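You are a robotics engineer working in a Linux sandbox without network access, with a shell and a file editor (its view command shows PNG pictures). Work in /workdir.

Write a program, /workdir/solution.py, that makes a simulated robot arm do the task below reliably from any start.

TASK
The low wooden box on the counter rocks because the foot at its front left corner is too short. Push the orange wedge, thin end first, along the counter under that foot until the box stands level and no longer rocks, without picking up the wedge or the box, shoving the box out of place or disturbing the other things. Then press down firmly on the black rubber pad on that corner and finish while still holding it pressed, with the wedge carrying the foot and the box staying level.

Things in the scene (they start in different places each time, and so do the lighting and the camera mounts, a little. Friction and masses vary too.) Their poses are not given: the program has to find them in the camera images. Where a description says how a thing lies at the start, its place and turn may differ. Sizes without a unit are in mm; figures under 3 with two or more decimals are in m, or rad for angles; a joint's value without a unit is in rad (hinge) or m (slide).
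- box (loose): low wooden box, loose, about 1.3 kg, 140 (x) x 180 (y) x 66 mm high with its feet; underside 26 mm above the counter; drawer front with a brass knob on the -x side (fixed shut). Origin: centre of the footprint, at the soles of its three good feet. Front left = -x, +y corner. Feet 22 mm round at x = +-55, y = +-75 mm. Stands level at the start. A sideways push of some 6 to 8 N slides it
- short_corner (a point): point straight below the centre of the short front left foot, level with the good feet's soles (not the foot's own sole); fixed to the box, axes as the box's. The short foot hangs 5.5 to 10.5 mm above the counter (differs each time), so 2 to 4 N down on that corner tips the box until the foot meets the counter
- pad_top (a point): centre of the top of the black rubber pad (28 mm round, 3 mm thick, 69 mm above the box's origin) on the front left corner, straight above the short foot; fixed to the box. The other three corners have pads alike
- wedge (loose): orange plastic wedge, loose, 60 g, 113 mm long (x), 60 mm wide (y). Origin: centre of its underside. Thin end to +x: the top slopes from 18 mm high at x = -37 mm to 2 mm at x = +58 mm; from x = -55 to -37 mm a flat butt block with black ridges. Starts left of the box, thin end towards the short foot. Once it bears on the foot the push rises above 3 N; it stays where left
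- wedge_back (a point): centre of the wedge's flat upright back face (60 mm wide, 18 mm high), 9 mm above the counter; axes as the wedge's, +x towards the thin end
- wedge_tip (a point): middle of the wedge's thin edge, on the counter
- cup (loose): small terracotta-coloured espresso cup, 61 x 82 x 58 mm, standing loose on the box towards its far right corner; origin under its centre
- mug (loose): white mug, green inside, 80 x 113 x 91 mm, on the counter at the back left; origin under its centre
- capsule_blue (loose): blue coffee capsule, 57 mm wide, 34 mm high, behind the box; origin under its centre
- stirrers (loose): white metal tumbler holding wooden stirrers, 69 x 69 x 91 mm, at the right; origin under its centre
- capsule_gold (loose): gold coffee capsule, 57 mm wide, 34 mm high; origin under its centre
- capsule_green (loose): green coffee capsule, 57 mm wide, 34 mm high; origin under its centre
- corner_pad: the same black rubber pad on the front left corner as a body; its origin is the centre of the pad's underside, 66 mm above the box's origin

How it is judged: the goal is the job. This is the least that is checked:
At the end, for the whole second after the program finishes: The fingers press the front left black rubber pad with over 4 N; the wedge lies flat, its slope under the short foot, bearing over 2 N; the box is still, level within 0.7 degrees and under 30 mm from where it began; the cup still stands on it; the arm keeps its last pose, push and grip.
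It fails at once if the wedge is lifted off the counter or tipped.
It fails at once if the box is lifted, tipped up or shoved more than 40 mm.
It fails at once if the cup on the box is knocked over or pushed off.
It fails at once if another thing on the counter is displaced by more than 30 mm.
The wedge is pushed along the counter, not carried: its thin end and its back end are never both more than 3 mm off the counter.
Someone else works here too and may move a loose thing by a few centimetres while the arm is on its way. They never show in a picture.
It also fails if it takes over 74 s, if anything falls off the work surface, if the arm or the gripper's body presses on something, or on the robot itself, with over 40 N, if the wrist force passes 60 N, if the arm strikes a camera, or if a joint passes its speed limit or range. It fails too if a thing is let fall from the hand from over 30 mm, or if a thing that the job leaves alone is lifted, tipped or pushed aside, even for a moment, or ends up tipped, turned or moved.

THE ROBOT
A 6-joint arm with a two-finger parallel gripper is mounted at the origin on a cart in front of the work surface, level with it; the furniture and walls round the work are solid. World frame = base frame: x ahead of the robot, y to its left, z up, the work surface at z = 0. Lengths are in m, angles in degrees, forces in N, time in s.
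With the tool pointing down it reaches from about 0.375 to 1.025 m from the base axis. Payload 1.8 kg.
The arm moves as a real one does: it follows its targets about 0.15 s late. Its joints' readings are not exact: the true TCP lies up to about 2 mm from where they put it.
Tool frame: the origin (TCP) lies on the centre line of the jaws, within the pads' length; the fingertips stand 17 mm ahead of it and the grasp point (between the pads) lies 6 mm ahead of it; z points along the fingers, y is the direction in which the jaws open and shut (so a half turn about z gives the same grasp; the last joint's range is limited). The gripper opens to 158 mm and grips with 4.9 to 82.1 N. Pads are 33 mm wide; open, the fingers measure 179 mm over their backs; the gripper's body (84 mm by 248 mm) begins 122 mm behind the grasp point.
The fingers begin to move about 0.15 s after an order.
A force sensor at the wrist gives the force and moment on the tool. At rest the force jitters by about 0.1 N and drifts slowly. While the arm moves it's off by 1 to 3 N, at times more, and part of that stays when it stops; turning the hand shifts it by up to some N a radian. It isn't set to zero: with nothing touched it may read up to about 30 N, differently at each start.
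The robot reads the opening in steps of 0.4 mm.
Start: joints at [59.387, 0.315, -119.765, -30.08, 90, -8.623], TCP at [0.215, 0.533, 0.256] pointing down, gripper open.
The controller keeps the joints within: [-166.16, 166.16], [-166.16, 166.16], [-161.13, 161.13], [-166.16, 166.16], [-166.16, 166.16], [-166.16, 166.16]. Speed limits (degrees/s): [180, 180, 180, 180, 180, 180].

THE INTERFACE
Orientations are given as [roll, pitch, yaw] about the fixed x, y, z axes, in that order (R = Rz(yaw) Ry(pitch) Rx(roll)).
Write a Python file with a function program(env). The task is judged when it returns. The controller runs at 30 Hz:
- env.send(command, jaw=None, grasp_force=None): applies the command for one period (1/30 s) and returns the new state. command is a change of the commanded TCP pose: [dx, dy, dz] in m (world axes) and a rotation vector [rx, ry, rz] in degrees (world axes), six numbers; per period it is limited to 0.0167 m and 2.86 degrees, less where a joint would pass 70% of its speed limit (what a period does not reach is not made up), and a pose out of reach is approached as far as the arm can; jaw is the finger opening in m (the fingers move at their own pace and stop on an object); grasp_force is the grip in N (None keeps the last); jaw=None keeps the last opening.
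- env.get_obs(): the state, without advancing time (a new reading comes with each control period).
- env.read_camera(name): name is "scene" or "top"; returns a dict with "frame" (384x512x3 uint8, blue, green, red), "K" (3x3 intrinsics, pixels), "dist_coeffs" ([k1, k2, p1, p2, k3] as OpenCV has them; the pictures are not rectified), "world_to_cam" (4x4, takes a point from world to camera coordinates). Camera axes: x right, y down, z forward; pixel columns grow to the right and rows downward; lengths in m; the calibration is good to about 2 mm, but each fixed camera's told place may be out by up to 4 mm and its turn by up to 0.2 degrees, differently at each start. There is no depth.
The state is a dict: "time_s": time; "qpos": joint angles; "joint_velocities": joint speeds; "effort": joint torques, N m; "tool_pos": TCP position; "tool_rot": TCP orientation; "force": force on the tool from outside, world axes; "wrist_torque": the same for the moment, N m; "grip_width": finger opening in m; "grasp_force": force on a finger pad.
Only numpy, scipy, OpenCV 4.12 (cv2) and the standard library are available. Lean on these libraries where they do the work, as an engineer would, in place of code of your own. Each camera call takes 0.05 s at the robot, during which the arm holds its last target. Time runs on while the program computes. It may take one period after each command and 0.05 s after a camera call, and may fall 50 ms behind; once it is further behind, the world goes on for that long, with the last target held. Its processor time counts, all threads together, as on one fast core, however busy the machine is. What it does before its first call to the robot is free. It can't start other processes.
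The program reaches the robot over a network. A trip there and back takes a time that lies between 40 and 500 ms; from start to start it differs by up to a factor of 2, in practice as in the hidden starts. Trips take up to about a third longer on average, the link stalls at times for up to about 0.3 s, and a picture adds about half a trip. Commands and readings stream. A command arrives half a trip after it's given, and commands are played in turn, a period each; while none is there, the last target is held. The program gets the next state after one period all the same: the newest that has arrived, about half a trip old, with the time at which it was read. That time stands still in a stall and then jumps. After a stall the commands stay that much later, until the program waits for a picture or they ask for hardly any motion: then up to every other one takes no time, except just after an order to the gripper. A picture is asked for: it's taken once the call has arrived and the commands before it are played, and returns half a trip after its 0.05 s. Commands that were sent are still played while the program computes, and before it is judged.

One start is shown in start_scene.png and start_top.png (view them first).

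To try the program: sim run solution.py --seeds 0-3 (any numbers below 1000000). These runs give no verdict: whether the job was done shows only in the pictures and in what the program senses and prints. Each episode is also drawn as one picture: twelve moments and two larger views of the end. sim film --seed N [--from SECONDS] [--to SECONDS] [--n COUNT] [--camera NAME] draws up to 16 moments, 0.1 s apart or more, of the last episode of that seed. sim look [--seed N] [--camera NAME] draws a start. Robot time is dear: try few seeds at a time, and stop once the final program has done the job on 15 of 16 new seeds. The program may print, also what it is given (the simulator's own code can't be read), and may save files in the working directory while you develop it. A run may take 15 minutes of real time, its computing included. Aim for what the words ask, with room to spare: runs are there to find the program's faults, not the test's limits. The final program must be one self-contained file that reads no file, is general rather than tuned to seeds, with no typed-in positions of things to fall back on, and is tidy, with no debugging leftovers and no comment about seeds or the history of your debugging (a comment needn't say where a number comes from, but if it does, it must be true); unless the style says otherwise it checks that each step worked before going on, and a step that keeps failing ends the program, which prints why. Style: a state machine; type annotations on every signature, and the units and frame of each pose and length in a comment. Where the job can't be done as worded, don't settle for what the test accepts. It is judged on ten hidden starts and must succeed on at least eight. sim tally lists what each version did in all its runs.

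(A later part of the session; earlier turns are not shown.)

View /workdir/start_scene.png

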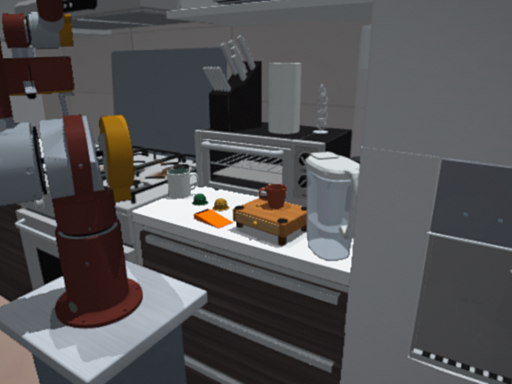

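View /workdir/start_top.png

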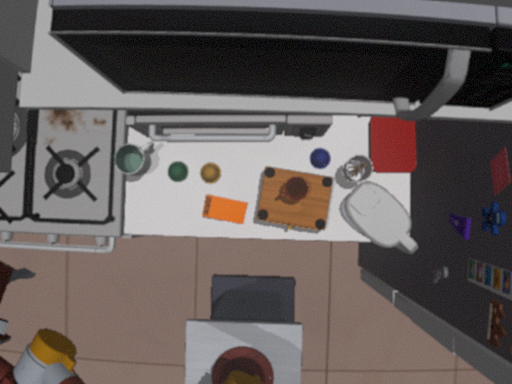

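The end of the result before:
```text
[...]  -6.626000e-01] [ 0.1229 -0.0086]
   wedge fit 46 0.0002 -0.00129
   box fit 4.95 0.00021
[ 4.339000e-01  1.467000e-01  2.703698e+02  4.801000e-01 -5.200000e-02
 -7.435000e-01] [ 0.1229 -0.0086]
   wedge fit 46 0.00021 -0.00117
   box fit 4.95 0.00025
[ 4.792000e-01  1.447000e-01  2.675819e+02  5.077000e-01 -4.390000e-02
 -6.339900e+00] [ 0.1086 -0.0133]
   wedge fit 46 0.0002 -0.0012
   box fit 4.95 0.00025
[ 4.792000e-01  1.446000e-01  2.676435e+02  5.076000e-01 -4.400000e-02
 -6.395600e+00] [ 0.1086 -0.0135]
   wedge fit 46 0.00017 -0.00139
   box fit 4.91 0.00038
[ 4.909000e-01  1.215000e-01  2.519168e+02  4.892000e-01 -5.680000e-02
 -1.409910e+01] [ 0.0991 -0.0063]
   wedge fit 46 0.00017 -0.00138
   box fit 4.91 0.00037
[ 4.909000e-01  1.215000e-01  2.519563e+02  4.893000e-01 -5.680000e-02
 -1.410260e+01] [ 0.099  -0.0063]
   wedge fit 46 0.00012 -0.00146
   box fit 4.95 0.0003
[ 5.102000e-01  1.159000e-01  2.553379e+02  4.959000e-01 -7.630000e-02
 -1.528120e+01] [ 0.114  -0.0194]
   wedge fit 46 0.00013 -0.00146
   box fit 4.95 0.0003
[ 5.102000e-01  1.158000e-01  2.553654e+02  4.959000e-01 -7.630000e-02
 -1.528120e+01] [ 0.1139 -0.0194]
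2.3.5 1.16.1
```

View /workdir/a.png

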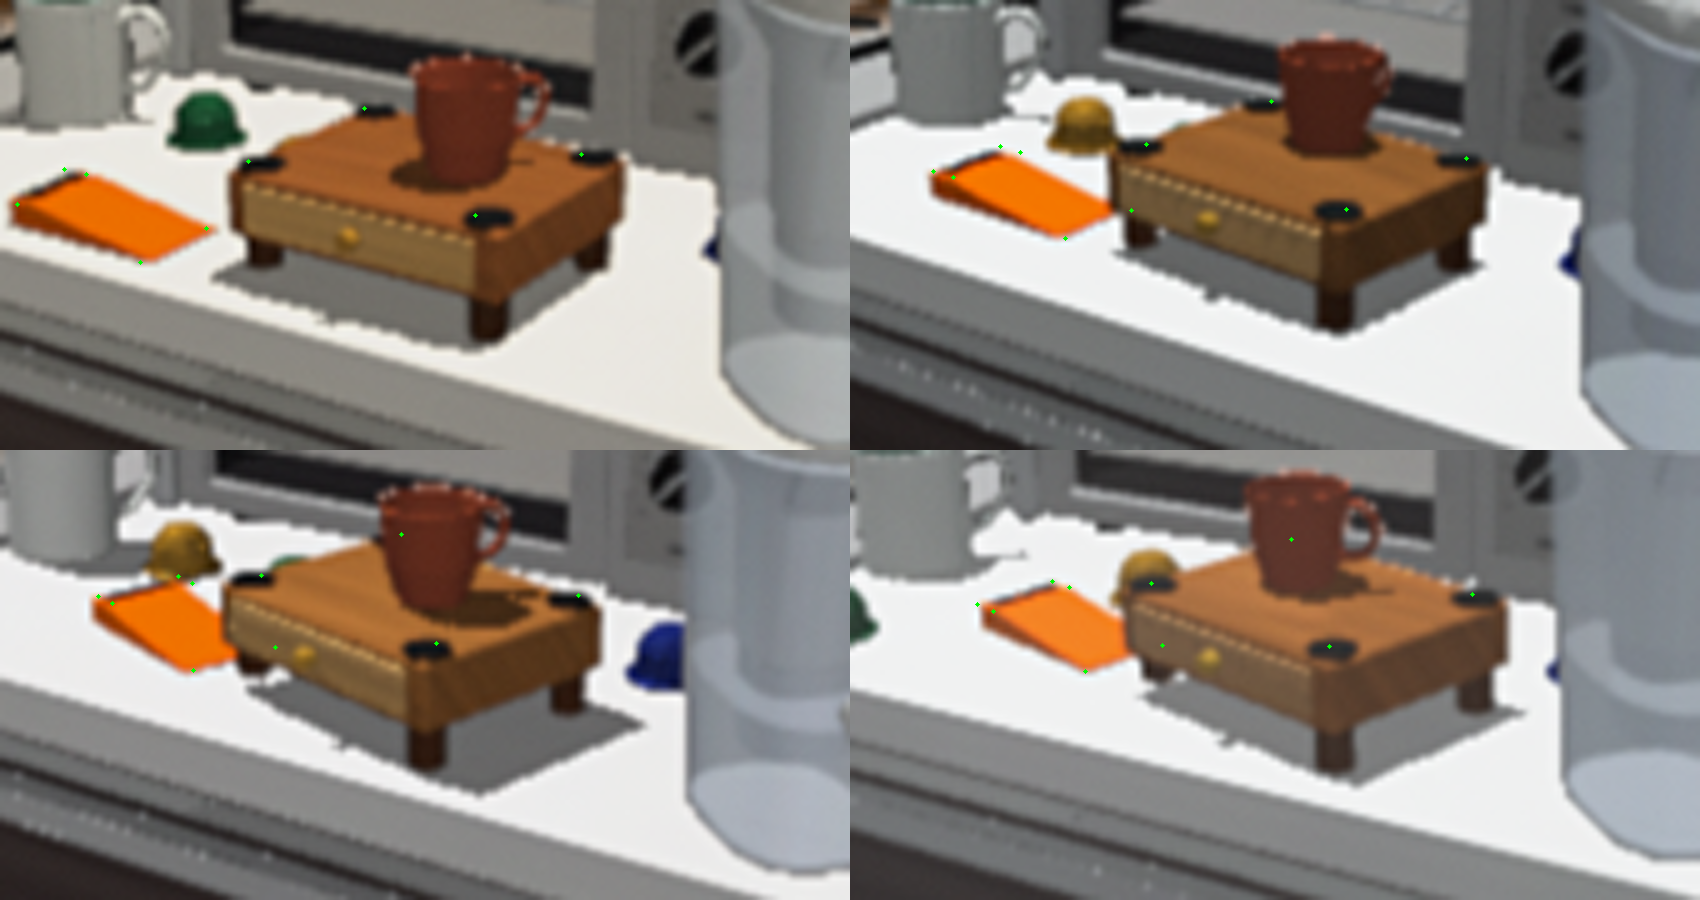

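```bash
cd /workdir; cat > exp_tail.py <<'E'
import pickle
def program(env):
    log=[];pics=[]
    st={'o':env.get_obs()}
    cmd={'p':st['o']['tool_pos'].copy(),'R':Rotation.from_euler('xyz',st['o']['tool_rot'],degrees=True)}
    def step(p,R,jaw=None,tag=''):
        st['o']=env.send(np.r_[p-cmd['p'],(R*cmd['R'].inv()).as_rotvec(degrees=True)],jaw=jaw); cmd['p']=p.copy();cmd['R']=R
        log.append(dict(st['o'],cmd=p.copy(),tag=tag))
    def move(p,yaw,T,jaw=None,tag='',lin=False):
        p0,R0=cmd['p'].copy(),cmd['R']; R=Rotation.from_euler('xyz',[np.pi,0,yaw]); rv=(R*R0.inv()).as_rotvec(); n=int(T*30)
        for i in range(1,n+1):
            s=i/n; s=s if lin else s**3*(10-15*s+6*s*s)
            step(p0+(p-p0)*s,Rotation.from_rotvec(rv*s)*R0,jaw,tag)
    def wait(T,tag='w'):
        for i in range(int(T*30)): step(cmd['p'],cmd['R'],tag=tag)
        print(tag,st['o']['time_s'],((st['o']['tool_pos']-cmd['p'])*1000).round(2),st['o']['tool_rot'].round(2),st['o']['force'].round(2),st['o']['grip_width'])
    def look():
        a=env.read_camera('top');b=env.read_camera('scene');pics.append((a,b,st['o']))
        p=Picture(a)
        try: r=find_wedge(p),find_box(p)
        except Exception as e: r=None,None
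        print(r);return r
    try:
        w,b=look()
        yaw=(w.yaw)%np.pi
        move(np.r_[w.to_world([-0.095,0]),0.16],yaw,3,jaw=0.028,tag='go');wait(1)
        w2,b2=look(); w=w2 or w; b=b2 or b
        off=st['o']['tool_pos']-cmd['p']
        move(np.r_[w.to_world([-0.095,0]),0.035]-off,yaw,2,tag='down');wait(1)
        off=st['o']['tool_pos']-cmd['p']
        move(np.r_[w.to_world([-0.095,0]),0.023]-off,yaw,1,tag='down');wait(1)
        look()
        d=w.to_local(b.to_world(PAD_XY[0]))[0]-0.058
        u=np.r_[unit(w.yaw),0]
        move(cmd['p']+u*(0.0235+d-0.005),yaw,5,tag='p1',lin=True);wait(1);look()
        F=[]
        for i in range(400):
            step(cmd['p']+u*0.004/30,cmd['R'],tag='p2');F.append(-st['o']['force']@u)
            if i>45 and np.mean(F[-3:])-np.median(F[25:45])>2.5:break
        wait(1.5);look()
        move(cmd['p']-u*0.015,yaw,1,tag='back');wait(.7)
        move(cmd['p']+[0,0,0.1],yaw,1.5,tag='up',jaw=0.0)
        move(np.r_[b.to_world(PAD_XY[0]),0.123]-off,yaw,1.5,tag='over');wait(1)
        off=st['o']['tool_pos']-cmd['p']
        move(np.r_[b.to_world(PAD_XY[0]),0.092]-off,yaw,1.5,tag='dn');wait(1);look()
        F=[]
        for i in range(300):
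            step(cmd['p']-[0,0,0.0015/30],cmd['R'],tag='press');F.append(st['o']['force'][2])
            if i>30 and np.mean(F[-3:])-np.median(F[15:30])>6:break
        wait(3);look()
    finally:
        pickle.dump((log,pics),open('/workdir/data/e1.pkl','wb'))
E
cat vis.py exp_tail.py > exp.py; sim run exp.py --seeds 1; ls pics
```

```text
seed 1: ran (46.08 s)
  peaks (forces smoothed over 0.04 s; joint_speed as a share of its limit): {'wrist_N': 19.25, 'joint_speed': 0.22}
  printed:
       wedge fit 46 0.00019 -0.00133
       box fit 4.91 0.00019
    (Pose(x=np.float64(0.433893937442715), y=np.float64(0.1466805189197159), yaw=np.float64(4.718582904871142)), Pose(x=np.float64(0.48013676285372464), y=np.float64(-0.05186205767125852), yaw=np.float64(-0.011564567241235519)))
    w 4.4333 [1.26 1.95 4.32] [179.89  -0.67  90.35] [ 1.25 -4.44 -2.44] 0.02808
       wedge fit 46 0.0002 -0.00133
       box fit 4.92 0.00024
    (Pose(x=np.float64(0.4338879261122955), y=np.float64(0.14662220601255457), yaw=np.float64(4.718447594579537)), Pose(x=np.float64(0.48027818131647493), y=np.float64(-0.05202769512177918), yaw=np.float64(-0.010462611291843164)))
    w 7.9417 [1.31 1.89 4.33] [179.88  -0.67  90.34] [ 1.34 -4.76 -2.18] 0.02808
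    w 9.9417 [1.32 1.83 4.32] [179.89  -0.67  90.34] [ 1.29 -4.65 -2.23] 0.02808
       wedge fit 46 0.00021 -0.00135
       box fit 4.91 0.00021
    (Pose(x=np.float64(0.43389298366266466), y=np.float64(0.14665966949031486), yaw=np.float64(4.718126777779827)), Pose(x=np.float64(0.4801627610860185), y=np.float64(-0.052024180788265845), yaw=np.float64(-0.009583226871378006)))
    w 16.45 [1.27 1.93 4.32] [179.88  -0.66  90.36] [ 1.29 -4.34 -2.41] 0.02808
       wedge fit 35 0.00057 -0.00147
       box fit 4.94 0.00017
    (Pose(x=np.float64(0.43474172249477105), y=np.float64(0.07606370216984552), yaw=np.float64(1.5738778783260179)), Pose(x=np.float64(0.4802119518993756), y=np.float64(-0.05198179371258117), yaw=np.float64(-0.011579878078160832)))
    w 26.9333 [1.17 1.89 4.3 ] [179.89  -0.66  90.36] [ 0.49 -0.14 -0.93] 0.02808
       box fit 4.96 0.00016
    (None, Pose(x=np.float64(0.4800285570650388), y=np.float64(-0.05276427389410853), yaw=np.float64(-0.005569413486650298)))
    w 29.1583 [1.27 1.94 4.34] [179.88  -0.66  90.36] [ 1.49 -4.62 -2.47] 0.02808
    w 33.1583 [1.25 1.99 4.31] [179.89  -0.68  90.35] [ 1.18 -4.52 -2.22] 0.000351
    w 35.6583 [1.29 1.65 4.33] [179.88  -0.68  90.32] [ 1.19 -4.71 -2.27] 0.000351
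       box fit 2.75 0.00022
    (None, Pose(x=np.float64(0.4797089941846282), y=np.float64(-0.05286410429183337), yaw=np.float64(-0.0014846211361962958)))
    w 44.1667 [1.   2.28 4.63] [179.85  -0.67  90.35] [-8.39 -2.7  12.68] 0.000351
       box fit 2.75 0.00022
    (None, Pose(x=np.float64(0.4793590304684038), y=np.float64(-0.05250927004805346), yaw=np.float64(-0.0020816594523731524)))
seed 1 drawn, picture: /workdir/pics/film_5_1.png
1 run
film_5_1.png
```

View /workdir/pics/film_5_1.png

```bash
cd /workdir; cat > show.py <<'E'
import pickle,sys,cv2,numpy as np
log,pics=pickle.load(open(sys.argv[1],'rb'))
L=[]
for a,b,o in pics[1:7]:
    L.append(np.hstack([cv2.resize(a['frame'][140:290,110:330],None,fx=2.4,fy=2.4,interpolation=cv2.INTER_CUBIC),cv2.resize(b['frame'][130:250,130:310],None,fx=3,fy=3,interpolation=cv2.INTER_CUBIC)]))
cv2.imwrite('a.png',np.hstack([np.vstack(L[:3]),np.vstack(L[3:6])]))
np.set_printoptions(suppress=True,linewidth=200)
for i,o in enumerate(log):
    if i%6==0: print(o['tag'],round(o['time_s'],2),(o['cmd']*1000).round(1),(o['tool_pos']*1000).round(2),o['force'].round(2),o['wrist_torque'].round(3))
E
python3 show.py data/e1.pkl
```

View /workdir/a.png

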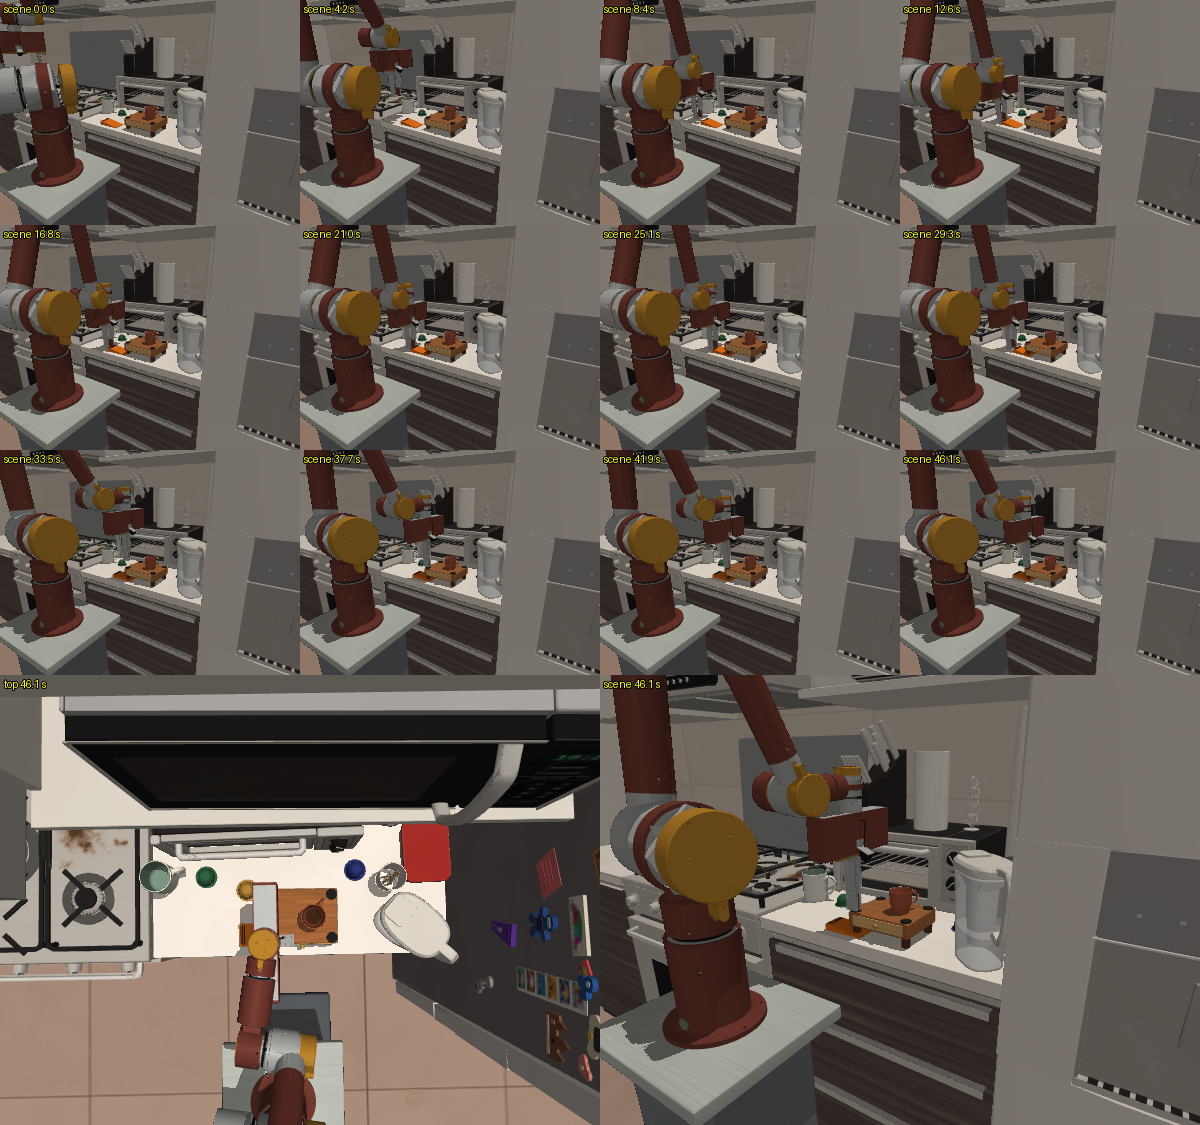

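```text
go 0.46 [214.  531.2 251.2] [214.12 531.31 251.31] [ 0.73 -5.06 -2.46] [-0.057  0.011 -0.058]
go 0.67 [215.  530.  250.8] [214.18 531.29 251.31] [ 0.87 -4.97 -2.45] [-0.075  0.015 -0.075]
go 0.87 [219.3 524.3 249. ] [214.16 531.3  251.31] [ 0.89 -4.99 -2.51] [-0.058  0.012 -0.055]
go 1.07 [228.7 511.9 245.1] [218.04 531.55 255.43] [ 0.44 -4.65 -1.15] [-0.033  0.003 -0.053]
go 1.27 [243.6 492.2 238.9] [224.85 520.35 251.34] [ 0.92 -4.2  -2.17] [-0.053  0.036 -0.059]
go 1.47 [263.7 465.6 230.5] [237.89 503.59 246.41] [ 1.11 -3.76 -3.28] [-0.049  0.045 -0.059]
go 1.66 [287.9 433.7 220.5] [255.05 481.27 239.61] [ 0.09 -3.03 -2.94] [-0.064  0.031 -0.061]
go 1.87 [314.5 398.5 209.4] [278.46 450.66 230.19] [ 0.43 -4.32  0.92] [-0.069  0.057 -0.071]
go 2.07 [341.8 362.5 198. ] [304.3  416.78 219.76] [ 0.83 -4.19 -2.29] [-0.101  0.023 -0.045]
go 2.26 [367.9 328.1 187.2] [330.25 382.6  209.11] [ 2.92 -3.65 -2.4 ] [-0.074  0.002 -0.045]
go 2.47 [390.8 297.8 177.7] [358.25 345.92 199.11] [ 1.43 -5.34 -2.63] [-0.084 -0.002 -0.046]
go 2.67 [409.3 273.4 170. ] [383.23 313.77 190.75] [ 1.39 -4.51 -0.7 ] [-0.113  0.016 -0.042]
go 2.87 [422.4 256.1 164.5] [403.94 286.35 182.23] [ 1.66 -4.01 -2.75] [-0.133 -0.014 -0.036]
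go 3.07 [430.  246.  161.4] [419.62 265.49 175.7 ] [ 0.86 -5.1  -2.83] [-0.128 -0.011 -0.049]
go 3.27 [433.  242.1 160.1] [429.29 252.21 170.18] [ 1.71 -4.65 -3.03] [-0.136 -0.015 -0.052]
w 3.47 [433.3 241.7 160. ] [433.32 245.66 165.84] [ 1.38 -4.72 -2.29] [-0.111 -0.012 -0.035]
w 3.67 [433.3 241.7 160. ] [434.44 243.96 164.61] [ 1.22 -4.51 -2.61] [-0.098  0.01  -0.025]
w 3.86 [433.3 241.7 160. ] [434.52 243.79 164.41] [ 1.32 -4.38 -2.54] [-0.109  0.009 -0.024]
w 4.07 [433.3 241.7 160. ] [434.53 243.7  164.34] [ 1.41 -4.35 -2.42] [-0.095  0.017 -0.048]
w 4.27 [433.3 241.7 160. ] [434.55 243.65 164.32] [ 1.3  -4.47 -2.47] [-0.11   0.    -0.048]
down 4.97 [433.3 241.7 160. ] [434.56 243.62 164.31] [ 1.22 -4.48 -2.5 ] [-0.094  0.015 -0.033]
down 5.17 [433.3 241.7 158.3] [434.56 243.61 164.31] [ 1.2  -4.45 -2.5 ] [-0.097  0.007 -0.039]
down 5.38 [433.2 241.5 150.8] [434.9  243.69 163.88] [ 1.23 -4.75 -2.49] [-0.116  0.    -0.049]
down 5.58 [433.1 241.3 136. ] [434.69 243.71 158.35] [ 1.7  -4.39 -2.16] [-0.09   0.01  -0.031]
down 5.77 [432.9 241.  115.2] [434.53 243.62 147.41] [ 1.41 -4.25 -2.25] [-0.088  0.002 -0.045]
down 5.97 [432.6 240.6  91.3] [434.67 243.15 129.19] [ 0.12 -5.   -2.36] [-0.111  0.011 -0.033]
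down 6.17 [432.4 240.3  68.1] [434.6  242.75 106.58] [ 1.04 -4.75 -1.94] [-0.108  0.001 -0.044]
down 6.38 [432.2 240.   49. ] [434.5  242.39  82.77] [ 0.49 -4.03 -2.68] [-0.093  0.007 -0.053]
down 6.58 [432.1 239.8  36.6] [434.36 242.04  61.47] [ 0.51 -4.27 -1.93] [-0.084 -0.002 -0.04 ]
down 6.78 [432.1 239.7  31.3] [434.03 241.77  45.84] [ 0.77 -4.45 -3.01] [-0.095 -0.008 -0.02 ]
w 6.97 [432.1 239.7  30.7] [433.66 241.65  37.71] [ 0.94 -4.38 -2.31] [-0.09   0.014 -0.043]
w 7.17 [432.1 239.7  30.7] [433.66 241.66  35.51] [ 1.17 -4.63 -2.42] [-0.098  0.004 -0.034]
w 7.38 [432.1 239.7  30.7] [433.61 241.65  35.31] [ 1.12 -4.75 -2.23] [-0.105  0.023 -0.042]
w 7.58 [432.1 239.7  30.7] [433.46 241.6   35.14] [ 1.19 -4.78 -2.24] [-0.1    0.026 -0.045]
w 7.78 [432.1 239.7  30.7] [433.38 241.57  35.04] [ 1.29 -4.73 -2.18] [-0.098  0.008 -0.043]
down 7.97 [432.1 239.7  30.7] [433.36 241.57  35.01] [ 1.32 -4.75 -2.24] [-0.103 -0.002 -0.042]
down 8.18 [432.1 239.7  29.6] [433.36 241.56  35.  ] [ 1.28 -4.67 -2.17] [-0.103  0.001 -0.042]
down 8.38 [432.  239.7  26.2] [433.35 241.57  34.59] [ 1.21 -4.79 -1.86] [-0.104  0.011 -0.038]
down 8.57 [432.  239.7  21.8] [433.43 241.6   32.19] [ 1.53 -4.56 -2.38] [-0.107  0.004 -0.036]
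down 8.78 [432.  239.7  19.1] [433.31 241.54  27.95] [ 1.47 -4.72 -2.39] [-0.085  0.024 -0.045]
w 8.97 [432.  239.7  18.7] [433.25 241.52  24.35] [ 1.   -4.88 -2.58] [-0.083  0.014 -0.034]
w 9.18 [432.  239.7  18.7] [433.32 241.55  23.11] [ 1.44 -4.76 -2.29] [-0.099  0.005 -0.039]
w 9.37 [432.  239.7  18.7] [433.41 241.59  23.08] [ 1.34 -4.76 -2.18] [-0.101  0.033 -0.062]
w 9.57 [432.  239.7  18.7] [433.36 241.57  23.04] [ 1.35 -4.66 -2.14] [-0.091  0.004 -0.045]
w 9.78 [432.  239.7  18.7] [433.34 241.56  23.  ] [ 1.31 -4.67 -2.15] [-0.093 -0.002 -0.048]
p1 10.48 [432.  239.2  18.7] [433.33 241.56  22.98] [ 1.3  -4.7  -2.15] [-0.102 -0.002 -0.048]
p1 10.68 [432.  235.8  18.7] [433.33 241.55  22.98] [ 1.3  -4.74 -2.2 ] [-0.097  0.017 -0.036]
p1 10.88 [432.  232.5  18.7] [432.4  239.88  22.4 ] [ 1.34 -4.74 -2.37] [-0.112 -0.002 -0.046]
p1 11.08 [432.1 229.1  18.7] [432.31 236.07  21.71] [ 0.76 -4.67 -1.75] [-0.103  0.016 -0.053]
p1 11.28 [432.1 225.8  18.7] [432.23 232.18  21.25] [ 1.25 -4.42 -2.48] [-0.093  0.006 -0.045]
p1 11.48 [432.1 222.5  18.7] [433.08 229.04  22.43] [ 1.38 -4.65 -2.54] [-0.103  0.006 -0.052]
p1 11.69 [432.1 219.1  18.7] [433.31 225.68  22.89] [ 1.04 -4.61 -2.8 ] [-0.084 -0.009 -0.036]
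p1 11.88 [432.1 215.8  18.7] [433.38 222.5   22.99] [ 1.02 -4.38 -2.01] [-0.107 -0.005 -0.035]
p1 12.08 [432.2 212.4  18.7] [433.41 219.16  23.  ] [ 1.63 -4.56 -2.94] [-0.085  0.01  -0.052]
p1 12.28 [432.2 209.1  18.7] [433.43 215.81  23.  ] [ 1.37 -4.58 -2.54] [-0.1   -0.008 -0.035]
p1 12.48 [432.2 205.8  18.7] [433.42 212.57  23.  ] [ 0.9  -4.11 -2.11] [-0.037  0.018 -0.047]
p1 12.68 [432.2 202.4  18.7] [433.45 209.2   23.  ] [ 1.14 -4.31 -1.96] [-0.057 -0.006 -0.047]
p1 12.88 [432.3 199.1  18.7] [433.48 205.84  23.  ] [ 1.52 -4.44 -2.34] [-0.051  0.012 -0.05 ]
p1 13.08 [432.3 195.7  18.7] [433.51 202.48  23.  ] [ 1.17 -3.93 -2.46] [-0.043  0.007 -0.015]
p1 13.28 [432.3 192.4  18.7] [433.53 199.13  23.  ] [ 1.65 -3.97 -2.39] [-0.053  0.01  -0.053]
p1 13.48 [432.3 189.1  18.7] [433.55 195.78  23.  ] [ 1.03 -4.65 -2.32] [-0.047  0.003 -0.038]
p1 13.68 [432.3 185.7  18.7] [433.57 192.43  23.  ] [ 1.65 -4.68 -2.55] [-0.04   0.003 -0.054]
p1 13.88 [432.4 182.4  18.7] [433.59 189.08  23.  ] [ 1.63 -4.69 -2.37] [-0.059 -0.002 -0.029]
p1 14.08 [432.4 179.   18.7] [433.62 185.73  23.  ] [ 1.67 -4.37 -2.34] [-0.029  0.002 -0.031]
p1 14.28 [432.4 175.7  18.7] [433.64 182.49  23.  ] [ 1.12 -4.38 -2.06] [-0.044  0.    -0.045]
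p1 14.47 [432.4 172.4  18.7] [433.65 179.31  23.  ] [ 0.94 -3.79 -2.61] [-0.046  0.001 -0.041]
p1 14.68 [432.4 169.   18.7] [433.68 175.82  23.  ] [ 1.38 -4.39 -2.37] [-0.034  0.005 -0.037]
p1 14.88 [432.5 165.7  18.7] [433.7  172.47  23.  ] [ 1.53 -4.41 -1.9 ] [-0.05   0.001 -0.046]
p1 15.08 [432.5 162.3  18.7] [433.72 169.12  22.99] [ 1.46 -4.59 -2.15] [-0.038 -0.012 -0.053]
p1 15.28 [432.5 159.   18.7] [433.75 165.78  23.  ] [ 1.25 -4.02 -2.67] [-0.048  0.001 -0.056]
w 15.48 [432.5 156.2  18.7] [433.77 162.43  23.  ] [ 1.32 -4.69 -2.16] [-0.041  0.004 -0.048]
w 15.68 [432.5 156.2  18.7] [433.79 159.11  22.99] [ 1.18 -4.4  -2.76] [-0.073  0.003 -0.023]
w 15.88 [432.5 156.2  18.7] [433.8  158.17  22.99] [ 1.13 -4.35 -2.4 ] [-0.05   0.003 -0.053]
w 16.08 [432.5 156.2  18.7] [433.79 158.13  22.99] [ 1.26 -4.34 -2.44] [-0.041 -0.01  -0.038]
w 16.28 [432.5 156.2  18.7] [433.79 158.13  22.99] [ 1.23 -4.38 -2.48] [-0.05  -0.005 -0.038]
p2 17.0 [432.5 156.1  18.7] [433.77 158.12  22.99] [ 1.25 -4.29 -2.29] [-0.057 -0.014 -0.014]
p2 17.2 [432.5 155.3  18.7] [433.77 158.12  22.99] [ 1.3  -4.35 -2.41] [-0.044 -0.018 -0.039]
p2 17.4 [432.5 154.5  18.7] [433.66 157.52  22.86] [ 1.33 -4.47 -2.35] [-0.017 -0.011 -0.032]
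p2 17.6 [432.5 153.7  18.7] [433.56 156.69  22.75] [ 1.18 -4.34 -2.47] [-0.058  0.026 -0.054]
p2 17.8 [432.5 152.9  18.7] [433.81 155.97  23.06] [ 1.25 -4.27 -2.62] [-0.044  0.009 -0.026]
p2 18.0 [432.5 152.1  18.7] [433.84 155.22  23.05] [ 1.22 -4.25 -2.27] [-0.062  0.01  -0.045]
p2 18.2 [432.5 151.3  18.7] [433.85 154.45  23.04] [ 1.47 -4.29 -2.06] [-0.039  0.014 -0.031]
p2 18.4 [432.5 150.5  18.7] [433.85 153.66  23.03] [ 1.56 -4.45 -2.09] [-0.016  0.023 -0.053]
p2 18.6 [432.5 149.7  18.7] [433.83 152.86  23.01] [ 1.15 -4.29 -2.07] [-0.02   0.007 -0.036]
p2 18.79 [432.6 148.9  18.7] [433.81 152.08  22.99] [ 1.2  -4.24 -1.98] [-0.047  0.011 -0.044]
p2 19.0 [432.6 148.1  18.7] [433.81 151.24  22.99] [ 1.32 -4.35 -2.16] [-0.042 -0.02  -0.041]
p2 19.2 [432.6 147.3  18.7] [433.8  150.44  22.98] [ 1.22 -4.49 -2.01] [-0.02   0.005 -0.035]
p2 19.4 [432.6 146.5  18.7] [433.81 149.64  22.98] [ 1.62 -4.55 -2.17] [-0.031 -0.004 -0.022]
p2 19.6 [432.6 145.7  18.7] [433.81 148.84  22.98] [ 1.33 -4.48 -1.93] [-0.029  0.001 -0.047]
p2 19.79 [432.6 144.9  18.7] [433.82 148.07  22.98] [ 1.48 -4.58 -2.16] [-0.041 -0.002 -0.024]
p2 20.0 [432.6 144.1  18.7] [433.82 147.23  22.98] [ 1.24 -4.36 -2.1 ] [-0.017 -0.01  -0.039]
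p2 20.2 [432.6 143.3  18.7] [433.83 146.43  22.98] [ 1.23 -4.07 -1.9 ] [-0.043  0.005 -0.035]
p2 20.4 [432.6 142.5  18.7] [433.83 145.63  22.98] [ 1.18 -4.38 -2.27] [-0.05   0.008 -0.034]
p2 20.6 [432.6 141.7  18.7] [433.84 144.83  22.98] [ 1.19 -4.42 -2.21] [-0.015 -0.002 -0.055]
p2 20.8 [432.6 140.9  18.7] [433.84 144.02  22.98] [ 1.25 -4.58 -2.06] [-0.034 -0.006 -0.052]
p2 21.0 [432.6 140.1  18.7] [433.85 143.22  22.98] [ 1.3  -4.22 -2.  ] [-0.028 -0.004 -0.028]
p2 21.2 [432.6 139.3  18.7] [433.85 142.42  22.98] [ 1.34 -4.25 -2.31] [-0.025 -0.002 -0.039]
p2 21.4 [432.6 138.5  18.7] [433.85 141.62  22.98] [ 1.21 -4.43 -2.02] [-0.027  0.002 -0.054]
p2 21.6 [432.6 137.7  18.7] [433.86 140.82  22.98] [ 1.12 -4.45 -2.09] [-0.039  0.016 -0.05 ]
p2 21.79 [432.6 136.9  18.7] [433.86 140.05  22.98] [ 1.45 -4.12 -1.98] [-0.03   0.015 -0.054]
p2 22.0 [432.6 136.1  18.7] [433.88 139.22  22.98] [ 1.23 -4.33 -2.16] [-0.051 -0.    -0.021]
p2 22.2 [432.6 135.3  18.7] [433.87 138.42  22.98] [ 1.33 -4.31 -1.95] [-0.034 -0.005 -0.056]
p2 22.4 [432.6 134.5  18.7] [433.88 137.61  22.98] [ 1.27 -4.15 -2.03] [-0.024  0.019 -0.031]
p2 22.6 [432.6 133.7  18.7] [433.88 136.81  22.98] [ 1.36 -4.06 -1.83] [-0.011 -0.012 -0.044]
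p2 22.8 [432.7 132.9  18.7] [433.89 136.01  22.98] [ 1.25 -4.12 -2.  ] [-0.011 -0.002 -0.045]
p2 23.0 [432.7 132.1  18.7] [433.89 135.2   22.98] [ 1.41 -4.16 -1.86] [-0.011  0.007 -0.05 ]
p2 23.2 [432.7 131.3  18.7] [433.9  134.4   22.98] [ 1.53 -4.12 -2.02] [-0.011 -0.005 -0.041]
p2 23.4 [432.7 130.5  18.7] [433.91 133.6   22.98] [ 1.29 -4.37 -1.98] [-0.025  0.013 -0.038]
p2 23.6 [432.7 129.7  18.7] [433.91 132.8   22.98] [ 1.34 -4.28 -1.94] [-0.03   0.015 -0.049]
p2 23.81 [432.7 128.9  18.7] [433.92 131.97  22.98] [ 1.43 -4.51 -2.07] [-0.034  0.004 -0.045]
p2 24.0 [432.7 128.1  18.7] [433.92 131.2   22.98] [ 1.53 -3.85 -2.12] [-0.036  0.009 -0.032]
p2 24.2 [432.7 127.3  18.7] [433.93 130.4   22.98] [ 1.26 -4.33 -1.8 ] [-0.039 -0.002 -0.039]
p2 24.4 [432.7 126.5  18.7] [433.93 129.59  22.98] [ 1.35 -4.3  -2.23] [ 0.003  0.007 -0.033]
p2 24.6 [432.7 125.7  18.7] [433.93 128.8   22.98] [ 1.21 -4.24 -2.18] [-0.035 -0.009 -0.023]
p2 24.79 [432.7 124.9  18.7] [433.94 128.16  22.99] [ 1.48 -3.93 -2.18] [ 0.036 -0.009 -0.031]
p2 25.0 [432.7 124.1  18.7] [433.94 127.57  23.01] [ 1.56 -3.53 -2.12] [ 0.191  0.005 -0.033]
p2 25.2 [432.7 123.3  18.7] [433.93 126.97  23.02] [ 1.5  -2.69 -2.01] [ 0.417 -0.007 -0.037]
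p2 25.39 [432.7 122.5  18.7] [433.93 126.43  23.04] [ 1.16 -1.66 -2.02] [ 0.666  0.001 -0.033]
w 25.59 [432.7 122.3  18.7] [433.93 125.85  23.05] [ 1.36 -0.45 -2.05] [ 0.983 -0.033 -0.065]
w 25.8 [432.7 122.3  18.7] [433.88 125.03  23.02] [ 0.8  -0.04 -1.39] [ 1.083  0.147 -0.079]
w 25.99 [432.7 122.3  18.7] [433.88 124.67  23.  ] [ 0.51 -0.01 -1.05] [ 1.12   0.185 -0.127]
w 26.21 [432.7 122.3  18.7] [433.88 124.34  22.97] [ 0.64 -0.04 -0.95] [ 1.091  0.238 -0.117]
w 26.4 [432.7 122.3  18.7] [433.88 124.35  22.97] [ 0.54 -0.   -1.1 ] [ 1.124  0.28  -0.111]
w 26.6 [432.7 122.3  18.7] [433.88 124.22  22.96] [ 0.49 -0.08 -1.04] [ 1.082  0.237 -0.148]
w 26.8 [432.7 122.3  18.7] [433.88 124.22  22.96] [ 0.4  -0.19 -0.88] [ 1.093  0.273 -0.137]
back 27.52 [432.7 122.4  18.7] [433.91 124.07  22.96] [ 0.6  -0.53 -1.23] [ 1.003  0.2   -0.118]
back 27.73 [432.7 124.2  18.7] [433.9  124.07  22.96] [ 0.65 -0.43 -1.31] [ 1.006  0.22  -0.114]
back 27.93 [432.7 128.9  18.7] [433.91 124.01  22.96] [ 0.68 -0.61 -1.22] [ 0.992  0.203 -0.135]
back 28.12 [432.6 134.2  18.7] [433.66 123.96  22.97] [ 2.08 -4.28 -1.94] [-0.02  -0.1   -0.042]
back 28.32 [432.6 137.   18.7] [434.75 130.78  24.14] [ 1.92 -5.34 -2.15] [-0.079 -0.031 -0.056]
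w 28.52 [432.6 137.3  18.7] [435.35 137.11  24.81] [ 1.68 -4.87 -1.62] [-0.089  0.005 -0.024]
w 28.73 [432.6 137.3  18.7] [434.27 138.94  23.57] [ 1.1  -4.76 -2.32] [-0.087 -0.006 -0.026]
w 28.93 [432.6 137.3  18.7] [433.99 139.2   23.13] [ 1.3  -4.76 -2.32] [-0.097  0.005 -0.049]
w 29.12 [432.6 137.3  18.7] [433.9  139.27  23.01] [ 1.48 -4.61 -2.42] [-0.091 -0.001 -0.039]
up 29.32 [432.6 137.3  19.8] [433.87 139.3   22.98] [ 1.42 -4.77 -2.53] [-0.092  0.01  -0.036]
up 29.52 [432.6 137.3  28.4] [433.49 139.27  22.7 ] [ 1.51 -4.58 -2.48] [-0.101  0.004 -0.036]
up 29.73 [432.6 137.3  46.6] [432.03 139.07  26.27] [ 1.51 -4.   -2.71] [-0.106 -0.026 -0.042]
up 29.92 [432.6 137.3  70.8] [433.08 139.19  40.73] [ 1.16 -5.92 -2.7 ] [-0.1    0.003 -0.05 ]
up 30.12 [432.6 137.3  94.3] [433.08 139.23  62.21] [ 0.93 -4.6  -2.53] [-0.095  0.005 -0.041]
up 30.32 [432.6 137.3 111. ] [433.07 139.26  87.49] [ 2.28 -4.68 -2.36] [-0.102  0.011 -0.029]
up 30.52 [432.6 137.3 118.1] [432.98 139.25 107.8 ] [ 1.19 -5.39 -2.42] [-0.101 -0.002 -0.032]
over 30.73 [432.6 137.2 118.7] [433.22 139.27 119.42] [ 0.97 -4.36 -2.1 ] [-0.093 -0.008 -0.043]
over 30.93 [432.3 132.4 118.7] [433.29 139.27 122.24] [ 1.54 -4.83 -2.49] [-0.096 -0.004 -0.054]
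over 31.12 [431.2 116.7 118.7] [433.27 139.24 122.91] [ 1.34 -4.04 -2.91] [ 0.004  0.037 -0.035]
over 31.32 [429.5  91.4 118.7] [435.76 128.55 125.32] [ 1.34 -3.75 -1.8 ] [-0.057 -0.041 -0.039]
over 31.52 [427.6  62.9 118.7] [432.36 106.9  123.6 ] [ 1.06 -3.61 -2.35] [-0.076  0.013 -0.036]
over 31.73 [425.9  38.9 118.7] [430.34  77.69 123.49] [ 0.58 -5.23 -1.17] [-0.122  0.011 -0.04 ]
over 31.93 [425.   25.1 118.7] [428.56  51.07 123.56] [ 1.31 -5.29 -2.91] [-0.133  0.003 -0.039]
over 32.12 [424.8  21.7 118.7] [426.92  32.61 123.23] [ 1.34 -5.49 -2.81] [-0.132 -0.012 -0.046]
w 32.33 [424.8  21.7 118.7] [426.2   24.89 123.06] [ 1.09 -4.71 -2.32] [-0.118 -0.002 -0.038]
w 32.52 [424.8  21.7 118.7] [426.03  23.83 122.99] [ 1.38 -4.51 -2.23] [-0.082  0.002 -0.029]
w 32.73 [424.8  21.7 118.7] [426.01  23.77 122.97] [ 1.21 -4.51 -2.21] [-0.086  0.003 -0.041]
w 32.92 [424.8  21.7 118.7] [426.    23.7  122.97] [ 1.28 -4.55 -2.14] [-0.087  0.003 -0.046]
w 33.12 [424.8  21.7 118.7] [426.    23.65 122.97] [ 1.12 -4.51 -2.23] [-0.09   0.007 -0.046]
dn 33.33 [424.8  21.7 118.3] [426.01  23.63 122.98] [ 1.26 -4.53 -2.18] [-0.069 -0.003 -0.027]
dn 33.52 [424.8  21.6 115.6] [425.95  23.63 122.94] [ 1.02 -4.37 -2.21] [-0.095  0.003 -0.06 ]
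dn 33.73 [424.8  21.6 110. ] [425.1   23.81 122.1 ] [ 1.03 -4.42 -2.08] [-0.117  0.039 -0.027]
dn 33.92 [424.8  21.6 102.5] [425.89  23.59 117.68] [ 0.77 -5.   -1.9 ] [-0.114 -0.004 -0.045]
dn 34.12 [424.8  21.6  95.2] [425.92  23.65 110.3 ] [ 1.51 -5.07 -2.44] [-0.116 -0.01  -0.044]
dn 34.33 [424.8  21.6  90.1] [425.98  23.62 102.65] [ 1.12 -5.3  -2.16] [-0.098 -0.012 -0.041]
dn 34.52 [424.8  21.6  87.9] [426.02  23.61  96.46] [ 1.7  -4.48 -2.28] [-0.11  -0.014 -0.039]
w 34.72 [424.8  21.6  87.7] [426.07  23.6   93.1 ] [ 1.23 -4.92 -2.4 ] [-0.089  0.003 -0.041]
w 34.92 [424.8  21.6  87.7] [426.17  23.59  92.2 ] [ 1.39 -4.76 -2.32] [-0.09   0.002 -0.043]
w 35.12 [424.8  21.6  87.7] [426.17  23.59  92.13] [ 1.44 -4.72 -2.2 ] [-0.084  0.001 -0.04 ]
w 35.33 [424.8  21.6  87.7] [426.13  23.32  92.06] [ 1.46 -4.76 -2.29] [-0.089  0.016 -0.048]
w 35.52 [424.8  21.6  87.7] [426.12  23.22  92.03] [ 1.41 -4.74 -2.18] [-0.092 -0.004 -0.054]
press 36.24 [424.8  21.6  87.6] [426.11  23.2   92.02] [ 1.25 -4.73 -2.19] [-0.094  0.011 -0.025]
press 36.44 [424.8  21.6  87.3] [426.11  23.2   92.02] [ 1.16 -4.74 -2.23] [-0.091  0.011 -0.046]
press 36.64 [424.8  21.6  87. ] [426.29  23.18  91.83] [ 1.23 -4.73 -2.18] [-0.078 -0.014 -0.022]
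press 36.84 [424.8  21.6  86.7] [425.76  23.25  91.19] [ 1.13 -4.8  -2.61] [-0.088  0.011 -0.033]
press 37.04 [424.8  21.6  86.4] [425.98  23.24  91.05] [ 1.23 -4.85 -2.21] [-0.074  0.012 -0.05 ]
press 37.24 [424.8  21.6  86.1] [426.14  23.19  90.86] [ 1.31 -4.83 -2.18] [-0.093  0.    -0.038]
press 37.44 [424.8  21.6  85.8] [426.3   23.17  90.67] [ 1.33 -4.69 -2.2 ] [-0.093 -0.007 -0.039]
press 37.64 [424.8  21.6  85.5] [425.81  23.23  90.06] [ 1.39 -4.73 -2.34] [-0.096  0.02  -0.057]
press 37.84 [424.8  21.6  85.2] [426.01  23.22  89.89] [ 1.34 -4.8  -2.18] [-0.1   -0.014 -0.038]
press 38.04 [424.8  21.6  84.9] [426.19  23.18  89.7 ] [ 1.15 -4.63 -2.3 ] [-0.092 -0.012 -0.042]
press 38.24 [424.8  21.6  84.6] [426.32  23.16  89.49] [ 1.73 -4.69 -2.22] [-0.103 -0.014 -0.044]
press 38.44 [424.8  21.6  84.3] [425.95  23.24  88.95] [ 1.43 -4.47 -2.17] [-0.097  0.003 -0.047]
press 38.64 [424.8  21.6  84. ] [426.09  23.2   88.74] [ 1.44 -4.7  -2.31] [-0.093  0.01  -0.044]
press 38.84 [424.8  21.6  83.7] [426.25  23.18  88.53] [ 1.37 -4.83 -2.21] [-0.085  0.004 -0.046]
press 39.04 [424.8  21.6  83.4] [426.01  23.22  88.1 ] [ 1.3  -4.27 -2.35] [-0.082 -0.001 -0.044]
press 39.24 [424.8  21.6  83.1] [425.99  23.21  87.79] [ 1.24 -4.53 -2.09] [-0.085 -0.003 -0.034]
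press 39.44 [424.8  21.6  82.8] [426.13  23.2   87.57] [ 1.29 -4.56 -2.24] [-0.083  0.001 -0.051]
press 39.64 [424.8  21.6  82.5] [426.25  23.49  87.35] [ 1.36 -4.63 -2.15] [-0.077  0.027 -0.036]
press 39.84 [424.8  21.6  82.2] [425.78  23.69  86.76] [ 1.07 -4.47 -2.4 ] [-0.095  0.009 -0.049]
press 40.04 [424.8  21.6  81.9] [425.95  23.66  86.58] [ 1.32 -4.91 -2.44] [-0.072  0.02  -0.032]
press 40.23 [424.8  21.6  81.6] [426.07  23.64  86.46] [ 1.28 -4.46 -2.16] [-0.09  -0.014 -0.033]
press 40.43 [424.8  21.6  81.3] [426.21  23.61  86.25] [ 1.3  -4.68 -2.25] [-0.091  0.003 -0.053]
press 40.64 [424.8  21.6  81. ] [426.01  23.64  85.83] [ 1.22 -4.92 -2.52] [-0.097  0.027 -0.068]
press 40.84 [424.8  21.6  80.7] [425.96  23.64  85.5 ] [ 1.31 -4.59 -2.18] [-0.086 -0.011 -0.039]
press 41.04 [424.8  21.6  80.4] [425.99  23.66  85.29] [-1.33 -4.07  1.79] [ 0.006  0.776 -0.063]
w 41.24 [424.8  21.6  80.2] [425.94  23.72  85.11] [-4.64 -3.6   7.  ] [ 0.149  1.708 -0.092]
w 41.44 [424.8  21.6  80.2] [425.9   23.77  84.98] [-7.95 -2.94 12.46] [ 0.272  2.621 -0.081]
w 41.64 [424.8  21.6  80.2] [425.88  23.78  84.92] [-9.2  -2.66 14.08] [ 0.334  2.932 -0.105]
w 41.84 [424.8  21.6  80.2] [425.87  23.78  84.91] [-9.11 -2.69 13.99] [ 0.33   2.925 -0.096]
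w 42.04 [424.8  21.6  80.2] [425.87  23.79  84.9 ] [-9.16 -2.61 14.02] [ 0.325  2.931 -0.083]
w 42.24 [424.8  21.6  80.2] [425.86  23.79  84.89] [-9.08 -2.69 13.75] [ 0.325  2.893 -0.122]
w 42.44 [424.8  21.6  80.2] [425.86  23.8   84.88] [-9.02 -2.73 13.7 ] [ 0.329  2.882 -0.089]
w 42.64 [424.8  21.6  80.2] [425.85  23.8   84.87] [-8.86 -2.72 13.49] [ 0.313  2.862 -0.078]
w 42.84 [424.8  21.6  80.2] [425.84  23.81  84.87] [-8.75 -2.71 13.42] [ 0.332  2.847 -0.092]
w 43.04 [424.8  21.6  80.2] [425.84  23.81  84.86] [-8.72 -2.76 13.31] [ 0.328  2.823 -0.079]
w 43.24 [424.8  21.6  80.2] [425.83  23.82  84.85] [-8.72 -2.77 13.15] [ 0.307  2.794 -0.077]
w 43.44 [424.8  21.6  80.2] [425.83  23.81  84.84] [-8.75 -2.61 13.04] [ 0.321  2.77  -0.078]
w 43.65 [424.8  21.6  80.2] [425.83  23.82  84.84] [-8.56 -2.73 12.95] [ 0.325  2.769 -0.097]
w 43.84 [424.8  21.6  80.2] [425.82  23.82  84.83] [-8.56 -2.64 12.71] [ 0.304  2.751 -0.1  ]
w 44.04 [424.8  21.6  80.2] [425.82  23.83  84.82] [-8.58 -2.64 12.74] [ 0.311  2.747 -0.097]
```

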